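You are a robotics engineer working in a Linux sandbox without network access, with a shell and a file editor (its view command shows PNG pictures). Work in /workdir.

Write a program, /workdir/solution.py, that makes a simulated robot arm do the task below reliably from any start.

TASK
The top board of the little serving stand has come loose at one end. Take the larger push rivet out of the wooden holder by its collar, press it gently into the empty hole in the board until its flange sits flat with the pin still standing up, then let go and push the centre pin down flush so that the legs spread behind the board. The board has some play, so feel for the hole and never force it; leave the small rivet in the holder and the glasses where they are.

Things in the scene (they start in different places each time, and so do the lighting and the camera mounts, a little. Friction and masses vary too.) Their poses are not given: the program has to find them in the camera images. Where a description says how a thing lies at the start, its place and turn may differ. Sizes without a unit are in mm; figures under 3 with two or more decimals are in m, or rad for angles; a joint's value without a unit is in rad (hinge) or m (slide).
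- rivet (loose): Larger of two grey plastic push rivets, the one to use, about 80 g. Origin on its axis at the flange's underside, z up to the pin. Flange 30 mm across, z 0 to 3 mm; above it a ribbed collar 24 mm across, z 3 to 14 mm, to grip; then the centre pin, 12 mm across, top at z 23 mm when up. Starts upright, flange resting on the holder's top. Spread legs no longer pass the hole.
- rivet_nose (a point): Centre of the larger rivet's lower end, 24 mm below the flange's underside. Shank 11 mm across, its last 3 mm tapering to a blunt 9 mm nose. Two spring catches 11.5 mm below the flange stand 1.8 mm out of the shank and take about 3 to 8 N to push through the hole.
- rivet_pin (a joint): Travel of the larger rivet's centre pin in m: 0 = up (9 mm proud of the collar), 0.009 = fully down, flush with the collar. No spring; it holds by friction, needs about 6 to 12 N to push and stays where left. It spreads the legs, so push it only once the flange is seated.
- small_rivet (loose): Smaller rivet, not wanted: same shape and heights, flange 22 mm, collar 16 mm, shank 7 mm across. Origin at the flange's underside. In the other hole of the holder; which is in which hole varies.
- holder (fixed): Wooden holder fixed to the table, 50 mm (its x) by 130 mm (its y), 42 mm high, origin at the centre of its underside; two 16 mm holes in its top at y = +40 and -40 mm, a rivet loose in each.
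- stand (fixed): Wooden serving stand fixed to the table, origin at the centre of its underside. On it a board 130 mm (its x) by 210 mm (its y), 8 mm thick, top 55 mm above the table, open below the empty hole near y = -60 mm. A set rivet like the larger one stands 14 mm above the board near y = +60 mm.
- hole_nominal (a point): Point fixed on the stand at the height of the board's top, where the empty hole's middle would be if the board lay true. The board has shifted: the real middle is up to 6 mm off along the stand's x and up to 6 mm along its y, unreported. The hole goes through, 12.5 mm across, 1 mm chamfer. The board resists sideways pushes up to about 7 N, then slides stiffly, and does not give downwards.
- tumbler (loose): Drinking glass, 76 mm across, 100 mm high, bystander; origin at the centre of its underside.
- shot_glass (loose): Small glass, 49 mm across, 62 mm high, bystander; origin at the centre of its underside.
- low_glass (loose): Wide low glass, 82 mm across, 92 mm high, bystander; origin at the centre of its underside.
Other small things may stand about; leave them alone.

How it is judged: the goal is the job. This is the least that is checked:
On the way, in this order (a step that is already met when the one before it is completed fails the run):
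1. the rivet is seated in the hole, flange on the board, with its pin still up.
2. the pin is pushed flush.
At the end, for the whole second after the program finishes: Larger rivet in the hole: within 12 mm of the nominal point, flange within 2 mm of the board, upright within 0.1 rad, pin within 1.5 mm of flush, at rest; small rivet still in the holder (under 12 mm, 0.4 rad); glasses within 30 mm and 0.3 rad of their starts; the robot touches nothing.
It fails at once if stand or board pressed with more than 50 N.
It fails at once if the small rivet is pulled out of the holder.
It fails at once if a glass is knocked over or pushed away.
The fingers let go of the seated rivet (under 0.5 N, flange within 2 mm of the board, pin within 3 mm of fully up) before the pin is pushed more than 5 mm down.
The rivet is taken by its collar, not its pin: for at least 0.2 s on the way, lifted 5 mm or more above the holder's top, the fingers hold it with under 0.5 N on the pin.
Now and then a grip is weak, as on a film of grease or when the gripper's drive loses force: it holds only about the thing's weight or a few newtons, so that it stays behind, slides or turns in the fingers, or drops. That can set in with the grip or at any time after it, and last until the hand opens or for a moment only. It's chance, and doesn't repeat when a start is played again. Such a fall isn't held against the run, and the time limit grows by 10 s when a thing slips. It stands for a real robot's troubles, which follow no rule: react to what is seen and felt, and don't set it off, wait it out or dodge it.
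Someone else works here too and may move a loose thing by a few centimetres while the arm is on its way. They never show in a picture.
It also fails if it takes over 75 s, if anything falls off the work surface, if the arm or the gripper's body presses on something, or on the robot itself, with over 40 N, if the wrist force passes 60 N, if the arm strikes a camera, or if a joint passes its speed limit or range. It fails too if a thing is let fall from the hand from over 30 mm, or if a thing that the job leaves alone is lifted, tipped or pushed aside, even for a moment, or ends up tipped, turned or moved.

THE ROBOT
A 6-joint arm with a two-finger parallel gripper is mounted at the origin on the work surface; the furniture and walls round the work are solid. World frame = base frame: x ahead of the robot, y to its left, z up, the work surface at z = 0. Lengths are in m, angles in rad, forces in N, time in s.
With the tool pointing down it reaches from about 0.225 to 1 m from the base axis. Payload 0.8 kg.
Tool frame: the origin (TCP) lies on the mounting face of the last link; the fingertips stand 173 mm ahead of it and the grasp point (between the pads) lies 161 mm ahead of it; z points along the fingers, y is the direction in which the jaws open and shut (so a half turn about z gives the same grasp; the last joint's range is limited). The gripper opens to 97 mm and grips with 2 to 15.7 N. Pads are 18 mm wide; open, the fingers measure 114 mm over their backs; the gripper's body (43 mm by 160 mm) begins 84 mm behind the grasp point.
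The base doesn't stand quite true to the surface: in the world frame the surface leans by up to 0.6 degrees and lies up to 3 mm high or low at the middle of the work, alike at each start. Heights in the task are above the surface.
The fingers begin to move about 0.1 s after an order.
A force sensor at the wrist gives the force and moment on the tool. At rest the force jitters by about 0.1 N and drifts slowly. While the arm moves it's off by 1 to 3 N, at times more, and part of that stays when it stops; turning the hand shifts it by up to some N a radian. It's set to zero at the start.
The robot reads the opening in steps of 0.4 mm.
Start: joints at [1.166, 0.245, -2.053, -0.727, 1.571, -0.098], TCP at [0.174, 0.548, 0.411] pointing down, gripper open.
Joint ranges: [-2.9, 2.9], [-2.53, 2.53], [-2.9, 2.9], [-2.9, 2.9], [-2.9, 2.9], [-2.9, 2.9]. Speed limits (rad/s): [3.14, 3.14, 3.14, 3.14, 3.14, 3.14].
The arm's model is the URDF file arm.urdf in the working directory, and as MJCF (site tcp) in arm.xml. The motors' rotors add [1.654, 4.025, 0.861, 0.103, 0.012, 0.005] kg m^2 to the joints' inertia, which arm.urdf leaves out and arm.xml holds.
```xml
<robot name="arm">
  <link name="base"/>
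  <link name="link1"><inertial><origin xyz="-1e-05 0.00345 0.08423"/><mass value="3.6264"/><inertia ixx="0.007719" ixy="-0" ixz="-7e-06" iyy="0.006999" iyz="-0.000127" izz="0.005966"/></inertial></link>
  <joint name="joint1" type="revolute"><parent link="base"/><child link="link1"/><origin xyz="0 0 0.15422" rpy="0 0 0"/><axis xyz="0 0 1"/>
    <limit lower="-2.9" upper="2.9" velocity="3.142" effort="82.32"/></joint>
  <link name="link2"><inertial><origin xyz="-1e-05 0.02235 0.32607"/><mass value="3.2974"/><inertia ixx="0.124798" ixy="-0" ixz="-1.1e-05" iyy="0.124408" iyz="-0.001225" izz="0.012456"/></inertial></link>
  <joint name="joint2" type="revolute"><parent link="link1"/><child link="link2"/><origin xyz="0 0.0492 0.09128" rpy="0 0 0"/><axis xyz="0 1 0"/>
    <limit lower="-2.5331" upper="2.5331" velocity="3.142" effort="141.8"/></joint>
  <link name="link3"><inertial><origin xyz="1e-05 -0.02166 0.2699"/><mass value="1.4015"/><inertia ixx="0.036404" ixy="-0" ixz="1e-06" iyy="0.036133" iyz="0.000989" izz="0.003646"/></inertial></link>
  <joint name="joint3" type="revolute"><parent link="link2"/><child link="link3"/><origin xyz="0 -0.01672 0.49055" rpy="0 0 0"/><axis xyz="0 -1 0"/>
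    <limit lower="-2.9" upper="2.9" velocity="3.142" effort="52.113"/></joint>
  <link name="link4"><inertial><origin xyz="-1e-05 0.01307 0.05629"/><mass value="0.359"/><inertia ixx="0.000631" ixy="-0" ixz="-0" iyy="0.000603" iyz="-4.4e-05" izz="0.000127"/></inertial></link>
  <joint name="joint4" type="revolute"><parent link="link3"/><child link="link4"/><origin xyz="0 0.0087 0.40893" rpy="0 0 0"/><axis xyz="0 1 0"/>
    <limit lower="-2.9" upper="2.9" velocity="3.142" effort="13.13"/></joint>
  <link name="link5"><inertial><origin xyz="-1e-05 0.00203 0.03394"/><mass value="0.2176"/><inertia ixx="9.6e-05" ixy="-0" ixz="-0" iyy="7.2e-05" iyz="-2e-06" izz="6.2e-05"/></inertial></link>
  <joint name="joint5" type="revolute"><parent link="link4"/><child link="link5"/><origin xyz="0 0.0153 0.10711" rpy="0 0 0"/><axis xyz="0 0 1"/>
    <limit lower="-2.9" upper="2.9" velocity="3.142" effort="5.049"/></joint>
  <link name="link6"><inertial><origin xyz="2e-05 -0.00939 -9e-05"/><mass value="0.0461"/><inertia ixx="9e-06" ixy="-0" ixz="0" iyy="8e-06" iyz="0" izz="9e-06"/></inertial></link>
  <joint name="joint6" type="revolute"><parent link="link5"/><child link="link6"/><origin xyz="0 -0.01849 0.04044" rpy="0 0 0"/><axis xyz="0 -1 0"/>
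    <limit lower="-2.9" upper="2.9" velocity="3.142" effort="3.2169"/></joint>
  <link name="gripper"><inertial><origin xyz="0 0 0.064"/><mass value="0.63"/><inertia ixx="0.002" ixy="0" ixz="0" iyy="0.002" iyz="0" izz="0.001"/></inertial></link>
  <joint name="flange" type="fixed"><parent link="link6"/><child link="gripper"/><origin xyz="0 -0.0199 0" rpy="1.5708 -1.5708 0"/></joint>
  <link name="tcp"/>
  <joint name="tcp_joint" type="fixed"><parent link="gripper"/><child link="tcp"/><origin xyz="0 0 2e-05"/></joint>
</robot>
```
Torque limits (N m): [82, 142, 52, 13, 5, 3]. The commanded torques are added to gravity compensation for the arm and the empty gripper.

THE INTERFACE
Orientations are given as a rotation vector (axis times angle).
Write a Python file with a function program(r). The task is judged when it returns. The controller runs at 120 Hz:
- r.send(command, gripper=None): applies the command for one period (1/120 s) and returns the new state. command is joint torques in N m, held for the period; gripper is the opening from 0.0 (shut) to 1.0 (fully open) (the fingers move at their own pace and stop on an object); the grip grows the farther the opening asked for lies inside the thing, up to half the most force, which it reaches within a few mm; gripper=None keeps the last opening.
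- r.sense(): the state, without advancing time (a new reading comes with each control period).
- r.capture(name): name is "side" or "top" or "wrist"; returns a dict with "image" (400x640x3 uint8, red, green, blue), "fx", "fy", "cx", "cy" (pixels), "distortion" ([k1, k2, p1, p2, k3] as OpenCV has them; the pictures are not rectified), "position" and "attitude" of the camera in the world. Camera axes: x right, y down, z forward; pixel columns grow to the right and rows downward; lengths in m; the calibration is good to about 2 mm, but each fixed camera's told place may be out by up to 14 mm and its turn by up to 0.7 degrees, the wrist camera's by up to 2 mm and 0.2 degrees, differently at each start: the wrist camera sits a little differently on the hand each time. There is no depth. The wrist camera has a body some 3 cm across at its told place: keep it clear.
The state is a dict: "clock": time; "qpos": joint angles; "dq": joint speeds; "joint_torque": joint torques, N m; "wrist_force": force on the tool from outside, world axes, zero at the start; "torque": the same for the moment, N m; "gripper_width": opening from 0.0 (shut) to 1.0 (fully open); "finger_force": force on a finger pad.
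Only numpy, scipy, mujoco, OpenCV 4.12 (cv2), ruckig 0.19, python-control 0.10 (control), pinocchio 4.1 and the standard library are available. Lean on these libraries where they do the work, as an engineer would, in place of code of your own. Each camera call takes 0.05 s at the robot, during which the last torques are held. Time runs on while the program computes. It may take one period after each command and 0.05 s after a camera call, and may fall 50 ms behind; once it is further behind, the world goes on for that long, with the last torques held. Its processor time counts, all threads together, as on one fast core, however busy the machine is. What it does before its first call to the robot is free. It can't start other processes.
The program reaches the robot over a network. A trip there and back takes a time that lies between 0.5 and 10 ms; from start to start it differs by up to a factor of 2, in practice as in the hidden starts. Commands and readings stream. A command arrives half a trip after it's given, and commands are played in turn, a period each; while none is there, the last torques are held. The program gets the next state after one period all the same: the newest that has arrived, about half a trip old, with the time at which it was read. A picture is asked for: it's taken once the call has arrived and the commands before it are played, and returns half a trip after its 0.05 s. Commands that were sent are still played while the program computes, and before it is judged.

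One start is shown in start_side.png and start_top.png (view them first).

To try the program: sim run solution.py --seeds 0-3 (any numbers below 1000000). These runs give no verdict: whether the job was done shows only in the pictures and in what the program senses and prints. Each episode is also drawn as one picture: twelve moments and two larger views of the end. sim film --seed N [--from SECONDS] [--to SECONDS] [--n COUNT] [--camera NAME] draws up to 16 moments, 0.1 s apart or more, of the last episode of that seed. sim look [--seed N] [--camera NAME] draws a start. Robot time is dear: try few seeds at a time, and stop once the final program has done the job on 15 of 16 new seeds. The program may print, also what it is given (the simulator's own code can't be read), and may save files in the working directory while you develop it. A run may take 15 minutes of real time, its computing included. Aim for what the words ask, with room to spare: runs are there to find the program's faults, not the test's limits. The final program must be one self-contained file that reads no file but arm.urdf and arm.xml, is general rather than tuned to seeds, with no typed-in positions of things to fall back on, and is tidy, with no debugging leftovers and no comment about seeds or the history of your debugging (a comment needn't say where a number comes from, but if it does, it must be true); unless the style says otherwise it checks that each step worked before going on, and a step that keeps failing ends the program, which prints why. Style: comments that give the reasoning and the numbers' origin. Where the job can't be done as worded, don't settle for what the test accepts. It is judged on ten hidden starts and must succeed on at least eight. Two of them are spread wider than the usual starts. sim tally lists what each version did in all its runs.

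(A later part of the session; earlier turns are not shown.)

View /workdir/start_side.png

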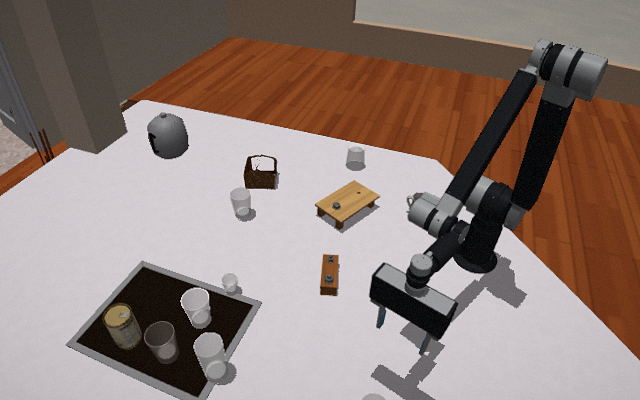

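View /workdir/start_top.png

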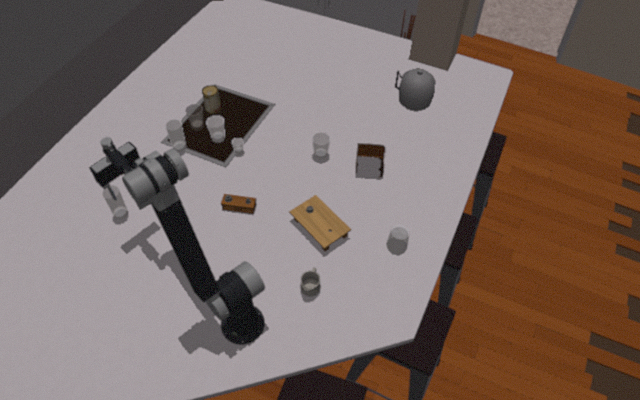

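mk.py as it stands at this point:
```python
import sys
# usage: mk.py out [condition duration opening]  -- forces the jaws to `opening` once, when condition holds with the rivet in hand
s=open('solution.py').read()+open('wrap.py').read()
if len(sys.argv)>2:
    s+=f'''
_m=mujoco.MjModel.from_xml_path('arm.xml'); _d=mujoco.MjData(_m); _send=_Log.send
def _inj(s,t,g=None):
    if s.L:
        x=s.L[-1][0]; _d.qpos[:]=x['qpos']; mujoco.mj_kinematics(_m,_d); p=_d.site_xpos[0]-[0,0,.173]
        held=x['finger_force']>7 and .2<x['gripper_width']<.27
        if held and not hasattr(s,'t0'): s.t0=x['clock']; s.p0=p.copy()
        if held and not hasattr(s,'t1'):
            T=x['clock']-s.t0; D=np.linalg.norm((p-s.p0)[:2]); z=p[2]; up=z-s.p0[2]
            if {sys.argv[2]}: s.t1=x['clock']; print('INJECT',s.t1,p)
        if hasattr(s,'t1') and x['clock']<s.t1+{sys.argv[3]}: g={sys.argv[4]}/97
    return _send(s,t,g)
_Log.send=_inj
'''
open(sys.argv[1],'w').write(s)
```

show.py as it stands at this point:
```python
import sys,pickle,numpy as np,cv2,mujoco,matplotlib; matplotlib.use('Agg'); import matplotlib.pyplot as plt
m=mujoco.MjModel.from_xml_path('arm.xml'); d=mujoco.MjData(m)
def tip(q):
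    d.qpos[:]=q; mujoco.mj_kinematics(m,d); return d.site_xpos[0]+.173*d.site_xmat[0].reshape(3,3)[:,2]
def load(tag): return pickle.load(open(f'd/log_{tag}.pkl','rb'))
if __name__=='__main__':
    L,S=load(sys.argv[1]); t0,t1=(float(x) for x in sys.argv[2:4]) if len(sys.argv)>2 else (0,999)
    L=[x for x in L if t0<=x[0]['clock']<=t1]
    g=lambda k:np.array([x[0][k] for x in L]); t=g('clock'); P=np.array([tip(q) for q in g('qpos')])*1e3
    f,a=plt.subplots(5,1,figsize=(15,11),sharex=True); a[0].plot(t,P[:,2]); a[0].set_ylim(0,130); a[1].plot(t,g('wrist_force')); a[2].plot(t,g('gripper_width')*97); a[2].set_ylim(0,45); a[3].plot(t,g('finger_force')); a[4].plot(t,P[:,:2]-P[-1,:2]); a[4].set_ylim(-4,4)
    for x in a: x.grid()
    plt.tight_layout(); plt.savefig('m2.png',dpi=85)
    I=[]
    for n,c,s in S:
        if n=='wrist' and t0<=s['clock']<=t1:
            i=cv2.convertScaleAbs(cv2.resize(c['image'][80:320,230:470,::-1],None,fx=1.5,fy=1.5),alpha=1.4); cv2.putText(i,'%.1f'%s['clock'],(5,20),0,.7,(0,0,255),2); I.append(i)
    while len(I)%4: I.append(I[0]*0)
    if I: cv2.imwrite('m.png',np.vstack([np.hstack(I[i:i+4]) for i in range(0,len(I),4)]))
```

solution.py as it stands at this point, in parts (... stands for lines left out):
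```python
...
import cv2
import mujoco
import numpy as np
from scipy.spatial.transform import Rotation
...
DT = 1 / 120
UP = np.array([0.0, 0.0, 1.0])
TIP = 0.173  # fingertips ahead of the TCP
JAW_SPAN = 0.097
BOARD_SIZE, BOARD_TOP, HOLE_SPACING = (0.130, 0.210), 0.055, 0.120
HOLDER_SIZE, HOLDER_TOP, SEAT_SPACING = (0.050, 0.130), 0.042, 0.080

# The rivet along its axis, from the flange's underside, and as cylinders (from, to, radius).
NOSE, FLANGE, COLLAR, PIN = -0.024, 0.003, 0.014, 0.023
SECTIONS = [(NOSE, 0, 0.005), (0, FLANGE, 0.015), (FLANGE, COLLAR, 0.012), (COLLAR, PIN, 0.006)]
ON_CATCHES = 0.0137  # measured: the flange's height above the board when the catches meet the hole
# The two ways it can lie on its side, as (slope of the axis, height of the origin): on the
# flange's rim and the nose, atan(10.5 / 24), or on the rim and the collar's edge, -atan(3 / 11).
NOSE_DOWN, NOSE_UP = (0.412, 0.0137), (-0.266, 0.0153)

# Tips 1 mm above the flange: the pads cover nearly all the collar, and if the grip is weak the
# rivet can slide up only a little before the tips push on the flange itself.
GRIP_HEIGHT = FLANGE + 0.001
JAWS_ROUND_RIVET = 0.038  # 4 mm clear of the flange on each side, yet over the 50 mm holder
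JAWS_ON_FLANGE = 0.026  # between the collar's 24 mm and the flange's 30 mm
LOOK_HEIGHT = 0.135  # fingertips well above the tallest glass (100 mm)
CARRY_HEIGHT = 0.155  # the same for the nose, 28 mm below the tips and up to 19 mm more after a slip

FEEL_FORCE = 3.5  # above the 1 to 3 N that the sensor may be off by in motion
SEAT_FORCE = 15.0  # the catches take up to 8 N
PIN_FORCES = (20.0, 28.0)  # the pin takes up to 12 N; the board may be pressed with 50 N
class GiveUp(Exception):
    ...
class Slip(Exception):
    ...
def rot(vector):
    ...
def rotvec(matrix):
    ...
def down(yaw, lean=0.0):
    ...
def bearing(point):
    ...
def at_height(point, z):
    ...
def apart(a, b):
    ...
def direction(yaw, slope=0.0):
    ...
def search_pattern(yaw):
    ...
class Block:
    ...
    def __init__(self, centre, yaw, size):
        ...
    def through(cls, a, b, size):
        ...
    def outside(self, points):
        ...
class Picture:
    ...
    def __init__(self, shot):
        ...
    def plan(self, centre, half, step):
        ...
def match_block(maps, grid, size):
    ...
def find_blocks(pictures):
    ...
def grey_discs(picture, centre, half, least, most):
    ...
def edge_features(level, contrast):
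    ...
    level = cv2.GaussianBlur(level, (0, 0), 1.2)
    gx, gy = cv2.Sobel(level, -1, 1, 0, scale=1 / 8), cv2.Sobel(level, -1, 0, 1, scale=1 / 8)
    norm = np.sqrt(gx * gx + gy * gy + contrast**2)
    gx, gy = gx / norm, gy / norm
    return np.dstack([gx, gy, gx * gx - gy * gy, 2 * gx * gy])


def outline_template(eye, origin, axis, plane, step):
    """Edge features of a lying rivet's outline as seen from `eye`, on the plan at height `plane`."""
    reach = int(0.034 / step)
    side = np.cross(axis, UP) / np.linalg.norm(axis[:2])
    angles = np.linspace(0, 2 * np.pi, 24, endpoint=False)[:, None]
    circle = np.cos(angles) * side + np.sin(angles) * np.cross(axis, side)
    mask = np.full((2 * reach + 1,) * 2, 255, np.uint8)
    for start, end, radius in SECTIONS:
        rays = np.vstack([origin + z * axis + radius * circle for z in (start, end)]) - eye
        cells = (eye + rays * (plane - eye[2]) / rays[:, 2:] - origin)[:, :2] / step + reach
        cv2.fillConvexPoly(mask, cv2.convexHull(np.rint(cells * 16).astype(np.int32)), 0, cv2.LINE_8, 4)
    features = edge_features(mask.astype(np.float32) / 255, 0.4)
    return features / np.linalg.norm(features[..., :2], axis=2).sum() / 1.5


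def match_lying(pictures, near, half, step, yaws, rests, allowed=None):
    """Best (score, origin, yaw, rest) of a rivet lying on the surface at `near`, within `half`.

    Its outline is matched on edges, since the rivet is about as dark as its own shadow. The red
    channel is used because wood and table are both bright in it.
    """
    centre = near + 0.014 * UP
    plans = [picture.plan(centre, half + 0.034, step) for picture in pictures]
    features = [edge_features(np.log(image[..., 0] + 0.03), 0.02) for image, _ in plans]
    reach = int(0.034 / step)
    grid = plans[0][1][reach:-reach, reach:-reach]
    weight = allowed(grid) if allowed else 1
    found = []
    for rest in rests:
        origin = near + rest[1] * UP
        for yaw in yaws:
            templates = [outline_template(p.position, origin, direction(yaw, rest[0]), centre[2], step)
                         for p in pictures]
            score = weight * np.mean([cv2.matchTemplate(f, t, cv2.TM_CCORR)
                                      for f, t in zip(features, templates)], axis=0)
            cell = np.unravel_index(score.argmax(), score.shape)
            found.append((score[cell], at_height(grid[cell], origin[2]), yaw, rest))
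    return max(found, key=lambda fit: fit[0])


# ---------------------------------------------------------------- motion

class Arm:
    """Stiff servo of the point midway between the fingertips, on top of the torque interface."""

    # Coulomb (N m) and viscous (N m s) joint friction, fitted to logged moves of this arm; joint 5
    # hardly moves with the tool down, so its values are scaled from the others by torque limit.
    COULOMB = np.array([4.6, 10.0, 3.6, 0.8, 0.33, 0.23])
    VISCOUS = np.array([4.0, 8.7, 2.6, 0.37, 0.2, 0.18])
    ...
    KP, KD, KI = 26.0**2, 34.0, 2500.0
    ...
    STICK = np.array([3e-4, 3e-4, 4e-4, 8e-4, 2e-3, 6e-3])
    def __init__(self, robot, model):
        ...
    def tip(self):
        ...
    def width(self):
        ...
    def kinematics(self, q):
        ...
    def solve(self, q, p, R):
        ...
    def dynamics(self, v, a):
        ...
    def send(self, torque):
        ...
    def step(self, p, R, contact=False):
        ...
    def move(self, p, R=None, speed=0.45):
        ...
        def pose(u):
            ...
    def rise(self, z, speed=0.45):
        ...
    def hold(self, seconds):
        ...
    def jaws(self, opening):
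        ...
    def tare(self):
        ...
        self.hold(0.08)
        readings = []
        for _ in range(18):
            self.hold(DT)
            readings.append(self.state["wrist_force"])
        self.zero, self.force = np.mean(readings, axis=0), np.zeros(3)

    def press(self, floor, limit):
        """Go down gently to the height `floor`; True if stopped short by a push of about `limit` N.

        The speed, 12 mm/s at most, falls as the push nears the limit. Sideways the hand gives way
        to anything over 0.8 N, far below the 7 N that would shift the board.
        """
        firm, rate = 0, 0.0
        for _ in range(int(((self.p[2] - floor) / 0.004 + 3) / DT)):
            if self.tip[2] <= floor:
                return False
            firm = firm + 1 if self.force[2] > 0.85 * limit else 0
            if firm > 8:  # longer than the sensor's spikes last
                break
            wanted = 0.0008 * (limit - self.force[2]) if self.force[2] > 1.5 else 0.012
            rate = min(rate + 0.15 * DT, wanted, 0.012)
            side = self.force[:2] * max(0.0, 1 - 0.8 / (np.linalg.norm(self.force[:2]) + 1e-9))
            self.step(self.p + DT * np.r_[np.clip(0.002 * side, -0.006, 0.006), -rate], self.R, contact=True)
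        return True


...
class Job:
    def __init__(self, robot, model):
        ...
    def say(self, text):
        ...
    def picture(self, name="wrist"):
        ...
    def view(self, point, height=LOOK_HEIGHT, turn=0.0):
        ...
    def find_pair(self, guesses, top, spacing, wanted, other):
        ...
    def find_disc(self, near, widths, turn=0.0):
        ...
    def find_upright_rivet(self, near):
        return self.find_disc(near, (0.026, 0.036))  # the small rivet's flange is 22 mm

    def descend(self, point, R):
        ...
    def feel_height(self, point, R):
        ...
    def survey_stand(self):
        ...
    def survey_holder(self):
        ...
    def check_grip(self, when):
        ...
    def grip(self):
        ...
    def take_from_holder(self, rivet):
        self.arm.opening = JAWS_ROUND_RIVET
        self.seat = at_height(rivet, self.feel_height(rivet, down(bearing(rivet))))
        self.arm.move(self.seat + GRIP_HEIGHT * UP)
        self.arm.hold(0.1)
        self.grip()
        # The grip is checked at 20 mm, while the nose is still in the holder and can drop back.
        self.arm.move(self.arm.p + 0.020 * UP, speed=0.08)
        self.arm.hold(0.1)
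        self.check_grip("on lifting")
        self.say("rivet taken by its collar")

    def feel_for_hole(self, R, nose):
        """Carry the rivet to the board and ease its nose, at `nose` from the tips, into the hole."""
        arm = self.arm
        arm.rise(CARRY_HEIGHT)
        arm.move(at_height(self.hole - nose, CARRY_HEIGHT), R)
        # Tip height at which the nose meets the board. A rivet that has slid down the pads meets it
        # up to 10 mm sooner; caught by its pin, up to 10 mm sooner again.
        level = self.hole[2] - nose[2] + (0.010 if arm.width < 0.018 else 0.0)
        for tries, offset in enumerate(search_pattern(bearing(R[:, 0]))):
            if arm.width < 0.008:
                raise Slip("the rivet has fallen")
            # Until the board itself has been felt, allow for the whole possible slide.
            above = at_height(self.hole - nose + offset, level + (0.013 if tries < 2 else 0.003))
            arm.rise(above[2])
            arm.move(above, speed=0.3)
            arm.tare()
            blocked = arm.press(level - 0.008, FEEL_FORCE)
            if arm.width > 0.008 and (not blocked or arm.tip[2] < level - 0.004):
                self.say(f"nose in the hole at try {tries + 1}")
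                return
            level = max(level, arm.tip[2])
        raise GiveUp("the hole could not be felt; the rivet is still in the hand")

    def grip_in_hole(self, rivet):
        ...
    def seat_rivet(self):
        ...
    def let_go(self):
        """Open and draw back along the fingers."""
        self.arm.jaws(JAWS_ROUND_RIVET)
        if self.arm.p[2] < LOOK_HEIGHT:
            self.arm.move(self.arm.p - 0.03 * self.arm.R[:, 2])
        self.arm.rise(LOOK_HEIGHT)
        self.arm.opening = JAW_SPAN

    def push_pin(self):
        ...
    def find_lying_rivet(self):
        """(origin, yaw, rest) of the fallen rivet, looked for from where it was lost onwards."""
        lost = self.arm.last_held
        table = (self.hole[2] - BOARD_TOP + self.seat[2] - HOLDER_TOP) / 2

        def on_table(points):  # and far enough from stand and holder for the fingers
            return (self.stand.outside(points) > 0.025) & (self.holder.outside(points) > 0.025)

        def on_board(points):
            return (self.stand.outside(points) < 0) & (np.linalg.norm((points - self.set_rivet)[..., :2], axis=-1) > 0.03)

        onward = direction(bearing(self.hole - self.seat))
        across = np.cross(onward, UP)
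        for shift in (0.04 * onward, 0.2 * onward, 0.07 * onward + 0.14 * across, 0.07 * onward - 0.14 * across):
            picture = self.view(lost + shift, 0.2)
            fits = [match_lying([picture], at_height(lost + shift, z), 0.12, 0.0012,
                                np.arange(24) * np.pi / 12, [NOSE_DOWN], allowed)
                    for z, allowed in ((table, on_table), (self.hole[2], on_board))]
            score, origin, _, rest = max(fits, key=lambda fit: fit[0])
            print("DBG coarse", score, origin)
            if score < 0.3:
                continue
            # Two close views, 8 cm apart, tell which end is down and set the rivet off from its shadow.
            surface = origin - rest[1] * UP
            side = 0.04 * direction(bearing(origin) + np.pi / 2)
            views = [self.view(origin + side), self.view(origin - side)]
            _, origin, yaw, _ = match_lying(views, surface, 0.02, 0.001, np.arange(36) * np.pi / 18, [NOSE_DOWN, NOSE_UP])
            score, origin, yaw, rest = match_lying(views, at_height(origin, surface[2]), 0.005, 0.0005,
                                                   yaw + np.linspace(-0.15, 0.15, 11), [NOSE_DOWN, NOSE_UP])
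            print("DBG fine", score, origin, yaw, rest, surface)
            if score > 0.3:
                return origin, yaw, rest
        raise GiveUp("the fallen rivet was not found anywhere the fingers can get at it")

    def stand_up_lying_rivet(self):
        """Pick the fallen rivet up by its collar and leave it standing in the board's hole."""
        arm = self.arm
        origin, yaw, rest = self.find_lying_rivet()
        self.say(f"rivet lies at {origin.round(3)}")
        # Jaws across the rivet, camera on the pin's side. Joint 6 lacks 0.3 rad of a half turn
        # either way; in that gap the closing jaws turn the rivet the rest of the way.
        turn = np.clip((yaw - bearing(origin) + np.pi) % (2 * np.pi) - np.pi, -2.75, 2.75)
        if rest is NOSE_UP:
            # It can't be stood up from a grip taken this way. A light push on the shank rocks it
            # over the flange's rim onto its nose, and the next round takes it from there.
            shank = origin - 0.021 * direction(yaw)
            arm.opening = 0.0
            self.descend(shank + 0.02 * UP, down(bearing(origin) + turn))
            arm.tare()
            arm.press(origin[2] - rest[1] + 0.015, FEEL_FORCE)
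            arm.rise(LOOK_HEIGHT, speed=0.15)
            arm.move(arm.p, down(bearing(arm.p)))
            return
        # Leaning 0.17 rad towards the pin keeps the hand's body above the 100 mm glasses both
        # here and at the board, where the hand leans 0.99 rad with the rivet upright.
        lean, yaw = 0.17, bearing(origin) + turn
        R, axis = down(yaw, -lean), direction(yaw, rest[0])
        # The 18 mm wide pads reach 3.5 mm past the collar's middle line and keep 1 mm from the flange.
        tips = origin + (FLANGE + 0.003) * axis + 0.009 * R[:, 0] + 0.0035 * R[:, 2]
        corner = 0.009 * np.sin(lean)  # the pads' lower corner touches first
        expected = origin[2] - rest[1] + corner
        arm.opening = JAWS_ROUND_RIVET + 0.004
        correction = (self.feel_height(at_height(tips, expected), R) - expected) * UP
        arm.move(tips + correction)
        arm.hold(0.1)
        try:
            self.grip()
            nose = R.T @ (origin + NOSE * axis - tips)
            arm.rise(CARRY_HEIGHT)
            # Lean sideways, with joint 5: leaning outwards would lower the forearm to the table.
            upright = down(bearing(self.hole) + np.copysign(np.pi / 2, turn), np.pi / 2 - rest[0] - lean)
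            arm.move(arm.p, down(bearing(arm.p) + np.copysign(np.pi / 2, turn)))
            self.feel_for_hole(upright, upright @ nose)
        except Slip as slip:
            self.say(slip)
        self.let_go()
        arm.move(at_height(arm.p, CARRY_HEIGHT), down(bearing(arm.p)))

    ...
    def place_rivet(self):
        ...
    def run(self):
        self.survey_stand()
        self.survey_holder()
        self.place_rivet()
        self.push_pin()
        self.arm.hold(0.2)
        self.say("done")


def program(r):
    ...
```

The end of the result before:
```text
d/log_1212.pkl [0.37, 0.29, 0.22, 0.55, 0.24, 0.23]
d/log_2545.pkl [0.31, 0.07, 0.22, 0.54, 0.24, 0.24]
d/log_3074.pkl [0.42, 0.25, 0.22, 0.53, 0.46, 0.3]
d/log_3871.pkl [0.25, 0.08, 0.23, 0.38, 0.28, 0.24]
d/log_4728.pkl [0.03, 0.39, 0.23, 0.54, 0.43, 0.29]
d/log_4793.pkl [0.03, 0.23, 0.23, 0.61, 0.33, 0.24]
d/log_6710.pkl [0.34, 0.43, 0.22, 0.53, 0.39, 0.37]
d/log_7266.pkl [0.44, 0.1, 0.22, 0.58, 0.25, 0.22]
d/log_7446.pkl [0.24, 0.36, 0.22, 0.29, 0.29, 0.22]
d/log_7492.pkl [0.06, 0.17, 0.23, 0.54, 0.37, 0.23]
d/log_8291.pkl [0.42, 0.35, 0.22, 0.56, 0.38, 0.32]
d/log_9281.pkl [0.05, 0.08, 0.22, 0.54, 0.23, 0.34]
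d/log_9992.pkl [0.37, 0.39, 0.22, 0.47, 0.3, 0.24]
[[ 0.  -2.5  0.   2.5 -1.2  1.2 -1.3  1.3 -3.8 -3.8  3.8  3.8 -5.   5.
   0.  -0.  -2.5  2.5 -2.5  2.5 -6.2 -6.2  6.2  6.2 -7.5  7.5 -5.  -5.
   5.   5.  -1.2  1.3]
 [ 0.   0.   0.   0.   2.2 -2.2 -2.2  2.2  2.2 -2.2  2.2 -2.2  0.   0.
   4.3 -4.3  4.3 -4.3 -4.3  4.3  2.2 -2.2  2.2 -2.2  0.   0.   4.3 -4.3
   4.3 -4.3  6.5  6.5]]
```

```bash
cd /workdir; python - <<'E'
s=open('solution.py').read()
a=s.index("            fits = [match_lying([picture]"); b=s.index('        raise GiveUp("the fallen rivet was not found')
s=s[:a]+'''            for z, allowed in ((table, on_table), (self.hole[2], on_board)):
                # In trials the rivet scored 0.74 to 0.84, and other things 0.61 at most.
                score, origin, _, _ = match_lying([picture], at_height(lost + shift, z), 0.12, 0.0012,
                                                  np.arange(24) * np.pi / 12, [NOSE_DOWN], allowed)
                print("DBG coarse", score, origin)
                if score < 0.55:
                    continue
                # Two close views, 8 cm apart, tell which end is down and the rivet from its shadow.
                side = 0.04 * direction(bearing(origin) + np.pi / 2)
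                views, rests = [self.view(origin + side), self.view(origin - side)], [NOSE_DOWN, NOSE_UP]
                _, origin, yaw, _ = match_lying(views, at_height(origin, z), 0.02, 0.001,
                                                np.arange(36) * np.pi / 18, rests)
                score, origin, yaw, rest = match_lying(views, at_height(origin, z), 0.005, 0.0005,
                                                       yaw + np.linspace(-0.15, 0.15, 11), rests, allowed)
                print("DBG fine", score, origin, yaw, rest)
                if score > 0.62:
                    return origin, yaw, rest
'''+s[b:]
open('solution.py','w').write(s)
E
python mk.py inj3.py; python mk.py inj4.py "D>.12" .12 30;  python mk.py inj5.py "D>.15 and z<.12" .15 30; python mk.py inj6.py "D>.01" .12 30
python - <<'E'
s=open('inj3.py').read().replace("        self.place_rivet()","        self.hole+=[-.003,.004,0]\n        self.place_rivet()"); open('inj3.py','w').write(s)
s=open('inj6.py').read().replace("            self.grip()\n            nose =","""            self.grip()
            if not hasattr(self,'once'):
                self.once=1; arm.move(arm.p+.008*UP); arm.move(arm.p,down(yaw,-lean+.68)); arm.move(arm.p-.004*UP); raise Slip('TEST nose up')
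            nose ="""); open('inj6.py','w').write(s)
E
sim run inj3.py --seeds 15; sim run inj4.py --seeds 19; sim run inj5.py --seeds 18; sim run inj6.py --seeds 14
```

```text
seed 15: ran (42.66 s, 0.42 s of it while the program computed)
  peaks (forces smoothed over 0.04 s; joint_speed as a share of its limit): {'wrist_N': 20.52, 'joint_speed': 0.66}
  printed:
      9.2 s  hole at [ 0.544  -0.0427  0.0543]
     15.3 s  rivet taken by its collar
     33.6 s  nose in the hole at try 12
     35.6 s  flange seated, tips 3.5 mm above the board
     41.1 s  pin pushed to -0.4 mm from flush
     41.3 s  done
    LOG 7492
seed 15 drawn, picture: /workdir/pics/film_20_15.png
1 run
seed 19: ran (48.17 s, 1.03 s of it while the program computed)
  peaks (forces smoothed over 0.04 s; joint_speed as a share of its limit): {'wrist_N': 20.37, 'joint_speed': 0.66}
  printed:
      9.6 s  hole at [ 0.5411 -0.1974  0.0546]
     16.6 s  rivet taken by its collar
    INJECT 18.0083 [0.45437566 0.22214864 0.15496058]
     19.5 s  the rivet has fallen; looking for the rivet
    DBG coarse 0.73178554 [0.48684315 0.05591692 0.01356592]
    DBG fine 0.8145677 [0.48534315 0.05541692 0.01356592] 4.916921905584123 (0.412, 0.0137)
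     23.2 s  rivet lies at [0.485 0.055 0.014]
     32.5 s  nose in the hole at try 1
     41.1 s  flange seated, tips 2.1 mm above the board
     46.5 s  pin pushed to -0.4 mm from flush
     46.7 s  done
    LOG 9184
seed 19 drawn, picture: /workdir/pics/film_21_19.png
1 run
seed 18: ran (43.03 s, 0.44 s of it while the program computed)
  peaks (forces smoothed over 0.04 s; joint_speed as a share of its limit): {'wrist_N': 21.49, 'joint_speed': 0.66}
  printed:
      9.2 s  hole at [ 0.4659 -0.095   0.0553]
     16.2 s  rivet taken by its collar
     18.8 s  the rivet has fallen; looking for the rivet
     25.1 s  rivet taken by its collar
    INJECT 27.9833 [ 0.46598741 -0.09505019  0.11872782]
     29.1 s  the rivet has fallen; looking for the rivet
     36.0 s  flange seated, tips 1.4 mm above the board
     41.4 s  pin pushed to -0.5 mm from flush
     41.6 s  done
    LOG 1233
seed 18 drawn, picture: /workdir/pics/film_22_18.png
1 run
seed 14: ran (61.96 s, 2.03 s of it while the program computed)
  peaks (forces smoothed over 0.04 s; joint_speed as a share of its limit): {'wrist_N': 21.2, 'joint_speed': 0.66}
  printed:
      9.8 s  hole at [ 0.7038 -0.1217  0.0529]
     16.9 s  rivet taken by its collar
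    INJECT 17.775 [0.51203889 0.34067261 0.15460829]
     19.6 s  the rivet has fallen; looking for the rivet
    DBG coarse 0.7752767 [0.57587641 0.27507666 0.0122638 ]
    DBG fine 0.80767626 [0.57587641 0.27457666 0.0122638 ] 5.874119456780721 (0.412, 0.0137)
     23.9 s  rivet lies at [0.576 0.275 0.012]
     29.5 s  TEST nose up
    DBG coarse 0.6323908 [0.57381993 0.27654068 0.0122638 ]
    DBG fine 0.8032311 [0.57281993 0.27554068 0.0122638 ] 5.874119456780721 (0.412, 0.0137)
     34.5 s  rivet lies at [0.573 0.276 0.012]
     45.3 s  nose in the hole at try 1
     54.8 s  flange seated, tips 1.6 mm above the board
     60.3 s  pin pushed to -0.4 mm from flush
     60.5 s  done
    LOG 7326
seed 14 drawn, picture: /workdir/pics/film_23_14.png
1 run
```

```bash
cd /workdir; sim film --seed 14 --from 28.3 --to 30.5 --n 12 --camera wrist; python show.py 1233 14 42
```

View /workdir/pics/part_6_14.png

View /workdir/m2.png

```text
picture: /workdir/pics/part_6_14.png
```

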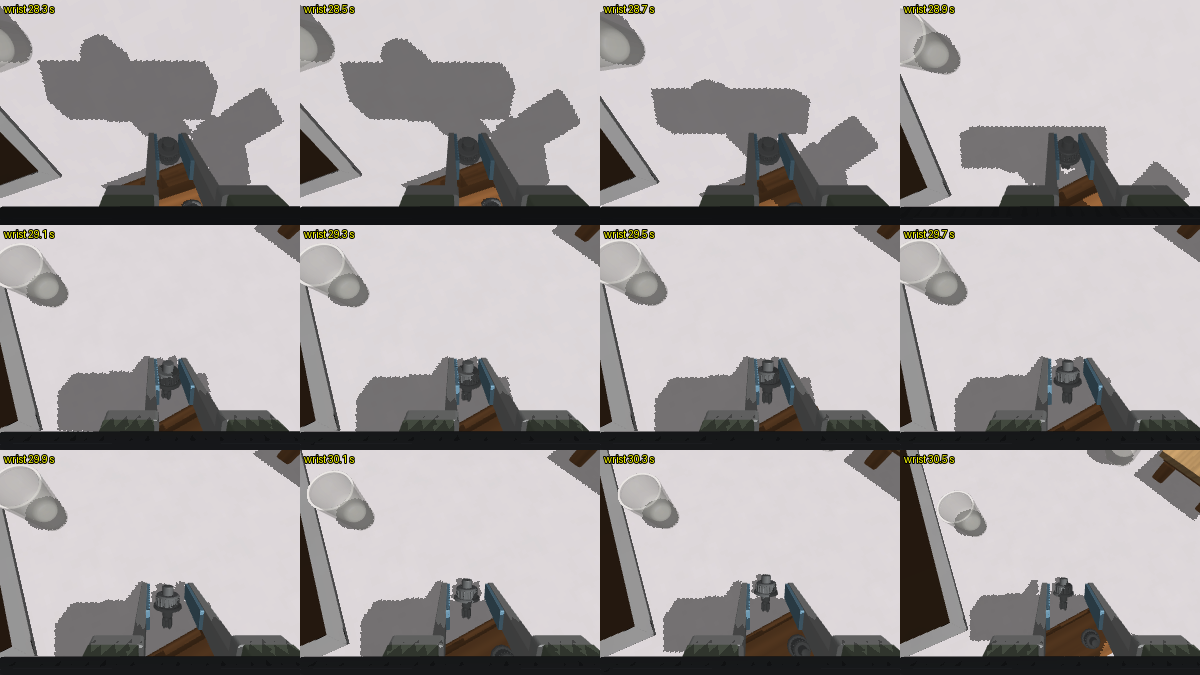

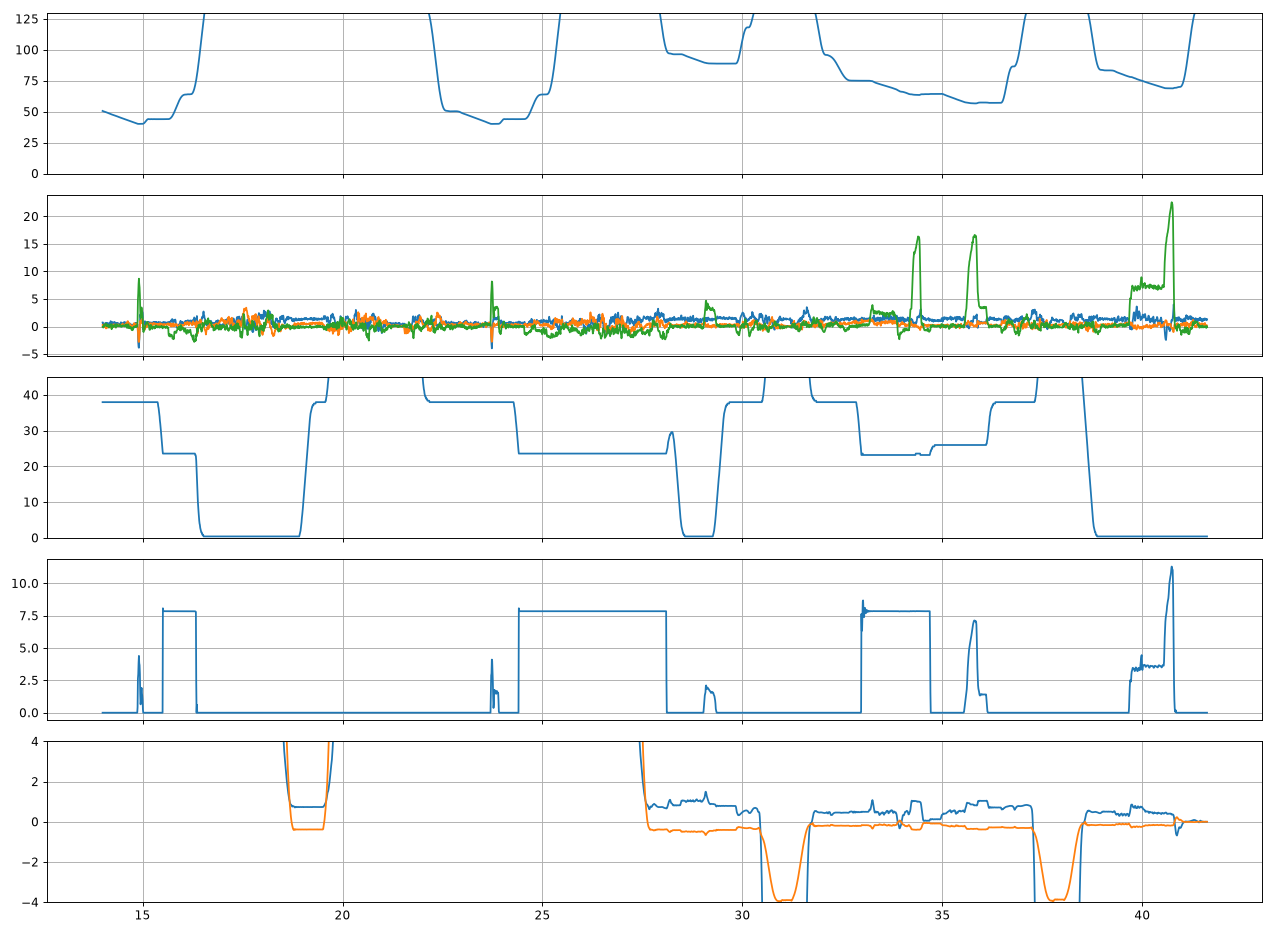

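```bash
cd /workdir; python - <<'E'
import re
s=open('solution.py').read()
def rep(a,b):
    global s
    assert a in s,a
    s=s.replace(a,b)
def cut(a,b,new):
    global s
    i=s.index(a); j=s.index(b,i); s=s[:i]+new+s[j:]
s=re.sub(r' *print\("DBG.*\n','',s)
cut("# The two ways it can lie","\n# Tips 1 mm","""# Fallen, it rests on its nose and the flange's rim: its axis slopes by atan(10.5 / 24), and its
# origin is 15 mm times the cosine of that above the surface.
LYING_SLOPE, LYING_HEIGHT = 0.412, 0.0137
""")
cut("def outline_template","    reach = int(0.034 / step)\n    side",'''def outline_template(eye, origin, axis, step):
    """Edge features of a lying rivet's outline as seen from `eye`, on the plan through its origin."""
''')
rep("(plane - eye[2])","(origin[2] - eye[2])")
cut("def match_lying","\n\n# ---------------------------------------------------------------- motion",'''def match_lying(pictures, near, half, step, yaws, allowed):
    """Best (score, origin, yaw) of a lying rivet with its origin level with `near` and within `half`.

    Its outline is matched on edges, since the rivet is about as dark as its own shadow. The red
    channel is used because wood and table are both bright in it.
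    """
    plans = [picture.plan(near, half + 0.034, step) for picture in pictures]
    features = [edge_features(np.log(image[..., 0] + 0.03), 0.02) for image, _ in plans]
    reach = int(0.034 / step)
    grid = plans[0][1][reach:-reach, reach:-reach]
    weight = allowed(grid)
    fits = []
    for yaw in yaws:
        templates = [outline_template(p.position, near, direction(yaw, LYING_SLOPE), step) for p in pictures]
        score = weight * np.mean([cv2.matchTemplate(f, t, cv2.TM_CCORR) for f, t in zip(features, templates)], axis=0)
        cell = np.unravel_index(score.argmax(), score.shape)
        fits.append((score[cell], grid[cell], yaw))
    return max(fits, key=lambda fit: fit[0])
''')
rep('"""(origin, yaw, rest) of','"""(origin, yaw) of')
cut("            for z, allowed in","        raise GiveUp(\"the fallen",'''            for surface, allowed in ((table, on_table), (self.hole[2], on_board)):
                # In trials the rivet scored 0.63 to 0.83 here, and other things 0.61 at most.
                score, origin, _ = match_lying([picture], at_height(lost + shift, surface + LYING_HEIGHT), 0.12,
                                               0.0012, np.arange(24) * np.pi / 12, allowed)
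                if score < 0.55:
                    continue
                # Two close views, 8 cm apart, tell the rivet from its shadow (it scored 0.74 to 0.84).
                side = 0.04 * direction(bearing(origin) + np.pi / 2)
                views = [self.view(origin + side), self.view(origin - side)]
                _, origin, yaw = match_lying(views, origin, 0.02, 0.001, np.arange(36) * np.pi / 18, allowed)
                score, origin, yaw = match_lying(views, origin, 0.005, 0.0005, yaw + np.linspace(-0.15, 0.15, 11), allowed)
                if score > 0.62:
                    return origin, yaw
''')
rep("origin, yaw, rest = self.find_lying_rivet()","origin, yaw = self.find_lying_rivet()")
cut("        if rest is NOSE_UP:","        # Leaning 0.17","")
s=s.replace("rest[0]","LYING_SLOPE").replace("rest[1]","LYING_HEIGHT")
rep("def press(self, floor, limit):","def press(self, floor, limit, holding=False):")
rep("""would shift the board.
""","""would shift the board. When `holding` the
        rivet, the jaws falling shut raise Slip at once, before they can come down on its pin.
""")
rep("""            if self.tip[2] <= floor:
""","""            if holding and self.width < 0.008:
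                raise Slip("the rivet has fallen")
            if self.tip[2] <= floor:
""")
rep("arm.press(level - 0.008, FEEL_FORCE)\n            if arm.width > 0.008 and (not blocked or arm.tip[2] < level - 0.004):","arm.press(level - 0.008, FEEL_FORCE, holding=True)\n            if not blocked or arm.tip[2] < level - 0.004:  # 4 mm in is past taper and chamfer")
rep("""        raise GiveUp("the hole could not be felt""","""        arm.rise(level + 0.013)
        raise GiveUp("the hole could not be felt""")
rep("""        return self.find_disc(near, (0.026, 0.036))  # the small rivet's flange is 22 mm
""","""        \"\"\"The middle of the larger rivet if it stands at `near`; a second look is from another side.\"\"\"
        for turn in (0.0, 0.6):
            rivet = self.find_disc(near, (0.026, 0.036), turn)  # the small rivet's flange is 22 mm
            if rivet is not None:
                return rivet
        return None
""")
rep('''        """Open and draw back along the fingers."""
''','''        """Open, draw back along the fingers, and rise clear."""
''')
open('solution.py','w').write(s)
E
python -m pyflakes solution.py 2>/dev/null; awk 'length>120{print FILENAME":"NR": "length}' solution.py; sed -n '/^class Job/,$p' solution.py; python - <<'E'
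from solution import *
import show
S=show.load('9184')[1]
print(match_lying([Picture(S[9][1]),Picture(S[10][1])],np.array([.485,.055,.0136]),.005,.0005,4.9+np.linspace(-.15,.15,11),lambda g:1))
E
```

```text
solution.py:629: 122
solution.py:645: 123
class Job:
    def __init__(self, robot, model):
        self.robot, self.arm = robot, Arm(robot, model)
        self.camera_error = np.zeros(3)  # told minus true place of the wrist camera, tool axes
        self.stand_guesses, self.holder_guesses = find_blocks([self.picture("side"), self.picture("top")])
        self.camera = self.arm.R.T @ (self.picture().position - self.arm.p)  # from the tips, tool axes
        self.stand = self.holder = None
        self.hole = self.set_rivet = self.seat = None  # the seat is the rivet's place in the holder

    def say(self, text):
        print(f"{self.arm.state['clock']:5.1f} s  {text}")

    # ---- looking and feeling

    def picture(self, name="wrist"):
        self.arm.send(np.zeros(6))  # while the program looks and computes, friction holds the arm still
        picture = Picture(self.robot.capture(name))
        if name == "wrist":
            picture.position -= self.arm.R @ self.camera_error
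        return picture

    def view(self, point, height=LOOK_HEIGHT, turn=0.0):
        """A picture from straight above the point, where its height has no effect on its place."""
        R = down(bearing(point) + turn)
        self.arm.rise(LOOK_HEIGHT)
        self.arm.move(at_height(point - R @ self.camera, height), R)
        self.arm.hold(0.2)
        return self.picture()

    def find_pair(self, guesses, top, spacing, wanted, other):
        """Two discs `spacing` apart, their widths in the ranges `wanted` and `other`, on a guessed block."""
        for guess in guesses:
            centre = at_height(guess.centre, top)
            for height, turn in ((0.19, 0.0), (0.24, 0.8), (0.19, -0.8)):  # turning moves the hand's shadow
                picture = self.view(centre, height, turn)
                for a in grey_discs(picture, centre, 0.14, *wanted):
                    for b in grey_discs(picture, centre, 0.14, *other):
                        if abs(apart(a, b) - spacing) < 0.012:
                            return a, b
        raise GiveUp(f"the wrist camera finds no block with its two holes {1000 * spacing:.0f} mm apart")

    def find_disc(self, near, widths, turn=0.0):
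        """The middle of the disc within 8 mm of `near`, seen from straight above, or None."""
        discs = grey_discs(self.view(near, turn=turn), near, 0.03, *widths)
        return next((disc for disc in discs if apart(disc, near) < 0.008), None)

    def find_upright_rivet(self, near):
        """The middle of the larger rivet if it stands at `near`; a second look is from another side."""
        for turn in (0.0, 0.6):
            rivet = self.find_disc(near, (0.026, 0.036), turn)  # the small rivet's flange is 22 mm
            if rivet is not None:
                return rivet
        return None

    def descend(self, point, R):
        """Go over the point at a safe height, then straight down to it."""
        self.arm.move(at_height(point, self.arm.p[2]), R)
        self.arm.move(point, speed=0.3)

    def feel_height(self, point, R):
        """Height of the tips on the surface at `point`, whose own z may be out by 3 mm plus the lean."""
        self.descend(point + 0.010 * UP, R)
        self.arm.tare()
        if not self.arm.press(point[2] - 0.010, FEEL_FORCE):
            raise GiveUp(f"no surface was felt at {point.round(3)}")
        return self.arm.tip[2]

    def survey_stand(self):
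        rough, self.set_rivet = self.find_pair(self.stand_guesses, BOARD_TOP, HOLE_SPACING,
                                               (0.006, 0.017), (0.024, 0.038))
        self.stand = Block.through(rough, self.set_rivet, BOARD_SIZE)
        # The camera's mounting error turns with the hand and the hole does not, so two views a
        # quarter turn apart give both: seen = hole + R error.
        for turns in ((1.6, 0.0), (-1.6, 0.3)):
            rows, seen = [], []
            for turn in turns:
                seen.append(self.find_disc(rough, (0.008, 0.016), turn))
                rows.append(np.c_[np.eye(2), self.arm.R[:2, :2]])
            if all(disc is not None for disc in seen):
                solution = np.linalg.solve(np.vstack(rows), np.array(seen)[:, :2].ravel())
                if np.linalg.norm(solution[2:]) < 0.005:  # 2 mm and 0.2 degrees are to be expected
                    break
        else:
            raise GiveUp("close views of the hole are missing or disagree")
        self.hole, self.camera_error[:2] = at_height(solution, BOARD_TOP), solution[2:]
        # Fingers on either side of the hole give the board's height, to which all depths refer.
        self.arm.opening = JAWS_ROUND_RIVET
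        self.hole[2] = self.feel_height(self.hole, down(bearing(self.hole)))
        self.say(f"hole at {self.hole.round(4)}")

    def survey_holder(self):
        self.arm.rise(LOOK_HEIGHT)
        self.arm.opening = JAW_SPAN  # wide open, the fingers hide least of the view
        self.seat, small = self.find_pair(self.holder_guesses, HOLDER_TOP, SEAT_SPACING,
                                          (0.026, 0.036), (0.017, 0.026))
        self.holder = Block.through(self.seat, small, HOLDER_SIZE)

    # ---- handling the rivet

    def check_grip(self, when):
        """The jaws tell the 24 mm collar from the 12 mm pin, the 30 mm flange and thin air."""
        if abs(self.arm.width - 0.024) > 0.002:
            raise Slip(f"the jaws are {1000 * self.arm.width:.1f} mm apart {when}")

    def grip(self):
        self.arm.jaws(0.0)
        self.check_grip("on gripping")
        if self.arm.state["finger_force"] < 7.0:  # a sound grip reads 7.85 N
            raise Slip(f"the grip is only {self.arm.state['finger_force']:.1f} N")

    def take_from_holder(self, rivet):
        self.arm.opening = JAWS_ROUND_RIVET
        self.seat = at_height(rivet, self.feel_height(rivet, down(bearing(rivet))))
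        self.arm.move(self.seat + GRIP_HEIGHT * UP)
        self.arm.hold(0.1)
        self.grip()
        # The grip is checked at 20 mm, while the nose is still in the holder and can drop back.
        self.arm.move(self.arm.p + 0.020 * UP, speed=0.08)
        self.arm.hold(0.1)
        self.check_grip("on lifting")
        self.say("rivet taken by its collar")

    def feel_for_hole(self, R, nose):
        """Carry the rivet to the board and ease its nose, at `nose` from the tips, into the hole."""
        arm = self.arm
        arm.rise(CARRY_HEIGHT)
        arm.move(at_height(self.hole - nose, CARRY_HEIGHT), R)
        # Tip height at which the nose meets the board. A rivet that has slid down the pads meets it
        # up to 10 mm sooner; caught by its pin, up to 10 mm sooner again.
        level = self.hole[2] - nose[2] + (0.010 if arm.width < 0.018 else 0.0)
        for tries, offset in enumerate(search_pattern(bearing(R[:, 0]))):
            if arm.width < 0.008:
                raise Slip("the rivet has fallen")
            # Until the board itself has been felt, allow for the whole possible slide.
            above = at_height(self.hole - nose + offset, level + (0.013 if tries < 2 else 0.003))
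            arm.rise(above[2])
            arm.move(above, speed=0.3)
            arm.tare()
            blocked = arm.press(level - 0.008, FEEL_FORCE, holding=True)
            if not blocked or arm.tip[2] < level - 0.004:  # 4 mm in is past taper and chamfer
                self.say(f"nose in the hole at try {tries + 1}")
                return
            level = max(level, arm.tip[2])
        arm.rise(level + 0.013)
        raise GiveUp("the hole could not be felt; the rivet is still in the hand")

    def grip_in_hole(self, rivet):
        """Take hold of a rivet that stands in the board's hole, on its catches or lower."""
        self.arm.opening = JAWS_ROUND_RIVET
        self.descend(rivet + 0.040 * UP, down(bearing(rivet)))
        # The tips pass 3 mm above the flange of a rivet on its catches. If it is seated already, the
        # jaws shut on the pin instead, and seating goes on with the tips on the flange.
        self.arm.move(rivet + (ON_CATCHES + FLANGE + 0.003) * UP, speed=0.06)
        self.arm.jaws(0.0)

    def seat_rivet(self):
        """Press the catches through until the flange lies on the board, and let go."""
        arm, board = self.arm, self.hole[2]
        arm.hold(0.05)
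        seated = arm.width > 0.022 and arm.press(board, SEAT_FORCE) and arm.tip[2] - board < GRIP_HEIGHT + 0.0005
        if not seated:
            # The pads sit high on the rivet, so their height says nothing of the flange's. Loosen
            # the jaws and push on the flange itself, which needs no friction. The tips' bevelled
            # edges meet a seated flange below its top (measured: some 1.5 mm above the board).
            arm.rise(arm.tip[2] + 0.001)
            arm.jaws(JAWS_ON_FLANGE)
            seated = arm.press(board - 0.001, SEAT_FORCE) and arm.tip[2] - board < FLANGE and arm.width < 0.028
        height = arm.tip[2] - board
        arm.move(arm.tip + 0.0005 * UP)  # take the load off
        if not seated:
            raise Slip(f"the rivet is not seated, the tips stopping {1000 * height:.1f} mm above the board")
        self.say(f"flange seated, tips {1000 * height:.1f} mm above the board")

    def let_go(self):
        """Open, draw back along the fingers, and rise clear."""
        self.arm.jaws(JAWS_ROUND_RIVET)
        if self.arm.p[2] < LOOK_HEIGHT:
            self.arm.move(self.arm.p - 0.03 * self.arm.R[:, 2])
        self.arm.rise(LOOK_HEIGHT)
        self.arm.opening = JAW_SPAN

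    def push_pin(self):
        arm = self.arm
        for force in PIN_FORCES:
            rivet = self.find_upright_rivet(self.hole)
            if rivet is None:
                raise GiveUp("the seated rivet is not to be seen in the hole")
            arm.opening = 0.0
            self.descend(rivet + (PIN + 0.005) * UP, down(bearing(rivet)))
            arm.tare()
            # The shut tips are wider than the pin, so they stop on the collar when it is flush.
            blocked = arm.press(rivet[2] + COLLAR - 0.002, force)
            proud = arm.tip[2] - rivet[2] - COLLAR
            arm.move(arm.p + 0.002 * UP)
            arm.rise(LOOK_HEIGHT)
            if blocked and proud < 0.0006:  # under load a flush pin reads 0.1 to 0.5 mm low
                self.say(f"pin pushed to {1000 * proud:+.1f} mm from flush")
                return
        raise GiveUp(f"the pin stops {1000 * proud:+.1f} mm from flush")

    # ---- a rivet that has fallen on its side

    def find_lying_rivet(self):
        """(origin, yaw) of the fallen rivet, looked for from where it was lost onwards."""
        lost = self.arm.last_held
        table = (self.hole[2] - BOARD_TOP + self.seat[2] - HOLDER_TOP) / 2

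        def on_table(points):  # and far enough from stand and holder for the fingers
            return (self.stand.outside(points) > 0.025) & (self.holder.outside(points) > 0.025)

        def on_board(points):
            return (self.stand.outside(points) < 0) & (np.linalg.norm((points - self.set_rivet)[..., :2], axis=-1) > 0.03)

        onward = direction(bearing(self.hole - self.seat))
        across = np.cross(onward, UP)
        for shift in (0.04 * onward, 0.2 * onward, 0.07 * onward + 0.14 * across, 0.07 * onward - 0.14 * across):
            picture = self.view(lost + shift, 0.2)
            for surface, allowed in ((table, on_table), (self.hole[2], on_board)):
                # In trials the rivet scored 0.63 to 0.83 here, and other things 0.61 at most.
                score, origin, _ = match_lying([picture], at_height(lost + shift, surface + LYING_HEIGHT), 0.12,
                                               0.0012, np.arange(24) * np.pi / 12, allowed)
                if score < 0.55:
                    continue
                # Two close views, 8 cm apart, tell the rivet from its shadow (it scored 0.74 to 0.84).
                side = 0.04 * direction(bearing(origin) + np.pi / 2)
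                views = [self.view(origin + side), self.view(origin - side)]
                _, origin, yaw = match_lying(views, origin, 0.02, 0.001, np.arange(36) * np.pi / 18, allowed)
                score, origin, yaw = match_lying(views, origin, 0.005, 0.0005, yaw + np.linspace(-0.15, 0.15, 11), allowed)
                if score > 0.62:
                    return origin, yaw
        raise GiveUp("the fallen rivet was not found anywhere the fingers can get at it")

    def stand_up_lying_rivet(self):
        """Pick the fallen rivet up by its collar and leave it standing in the board's hole."""
        arm = self.arm
        origin, yaw = self.find_lying_rivet()
        self.say(f"rivet lies at {origin.round(3)}")
        # Jaws across the rivet, camera on the pin's side. Joint 6 lacks 0.3 rad of a half turn
        # either way; in that gap the closing jaws turn the rivet the rest of the way.
        turn = np.clip((yaw - bearing(origin) + np.pi) % (2 * np.pi) - np.pi, -2.75, 2.75)
        # Leaning 0.17 rad towards the pin keeps the hand's body above the 100 mm glasses both
        # here and at the board, where the hand leans 0.99 rad with the rivet upright.
        lean, yaw = 0.17, bearing(origin) + turn
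        R, axis = down(yaw, -lean), direction(yaw, LYING_SLOPE)
        # The 18 mm wide pads reach 3.5 mm past the collar's middle line and keep 1 mm from the flange.
        tips = origin + (FLANGE + 0.003) * axis + 0.009 * R[:, 0] + 0.0035 * R[:, 2]
        corner = 0.009 * np.sin(lean)  # the pads' lower corner touches first
        expected = origin[2] - LYING_HEIGHT + corner
        arm.opening = JAWS_ROUND_RIVET + 0.004
        correction = (self.feel_height(at_height(tips, expected), R) - expected) * UP
        arm.move(tips + correction)
        arm.hold(0.1)
        try:
            self.grip()
            nose = R.T @ (origin + NOSE * axis - tips)
            arm.rise(CARRY_HEIGHT)
            # Lean sideways, with joint 5: leaning outwards would lower the forearm to the table.
            upright = down(bearing(self.hole) + np.copysign(np.pi / 2, turn), np.pi / 2 - LYING_SLOPE - lean)
            arm.move(arm.p, down(bearing(arm.p) + np.copysign(np.pi / 2, turn)))
            self.feel_for_hole(upright, upright @ nose)
        except Slip as slip:
            self.say(slip)
        self.let_go()
        arm.move(at_height(arm.p, CARRY_HEIGHT), down(bearing(arm.p)))

    # ---- the whole

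    def place_rivet(self):
        """Bring the rivet from wherever it is now until it is seated in the board and let go."""
        arm, last_place = self.arm, self.seat
        for _ in range(6):
            try:
                at_hole = apart(last_place, self.hole) < 0.06
                near = self.hole if at_hole else self.seat
                rivet = self.find_upright_rivet(near) if apart(last_place, near) < 0.06 else None
                if rivet is None:
                    self.stand_up_lying_rivet()
                    last_place = arm.last_held
                    continue
                if at_hole:
                    self.grip_in_hole(rivet)
                else:
                    self.take_from_holder(rivet)
                    self.feel_for_hole(down(bearing(self.hole)), (NOSE - GRIP_HEIGHT) * UP)
                    self.check_grip("at the hole")
                self.seat_rivet()
                self.let_go()
                return
            except Slip as slip:
                self.say(f"{slip}; looking for the rivet")
                last_place = arm.last_held
                self.let_go()
        raise GiveUp("the rivet could not be seated in six attempts")

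    def run(self):
        self.survey_stand()
        self.survey_holder()
        self.place_rivet()
        self.push_pin()
        self.arm.hold(0.2)
        self.say("done")


def program(r):
    model = mujoco.MjModel.from_xml_path("arm.xml")
    model.opt.gravity[:] = 0  # the robot compensates gravity itself
    model.opt.disableflags |= mujoco.mjtDisableBit.mjDSBL_CONSTRAINT
    try:
        Job(r, model).run()
    except GiveUp as reason:
        print(f"Stopped: {reason}.")
    r.send(np.zeros(6))  # the last torques are held, and with none the arm stays where it is
(np.float32(0.8106674), array([0.485 , 0.0565, 0.0136]), np.float64(4.9))
```

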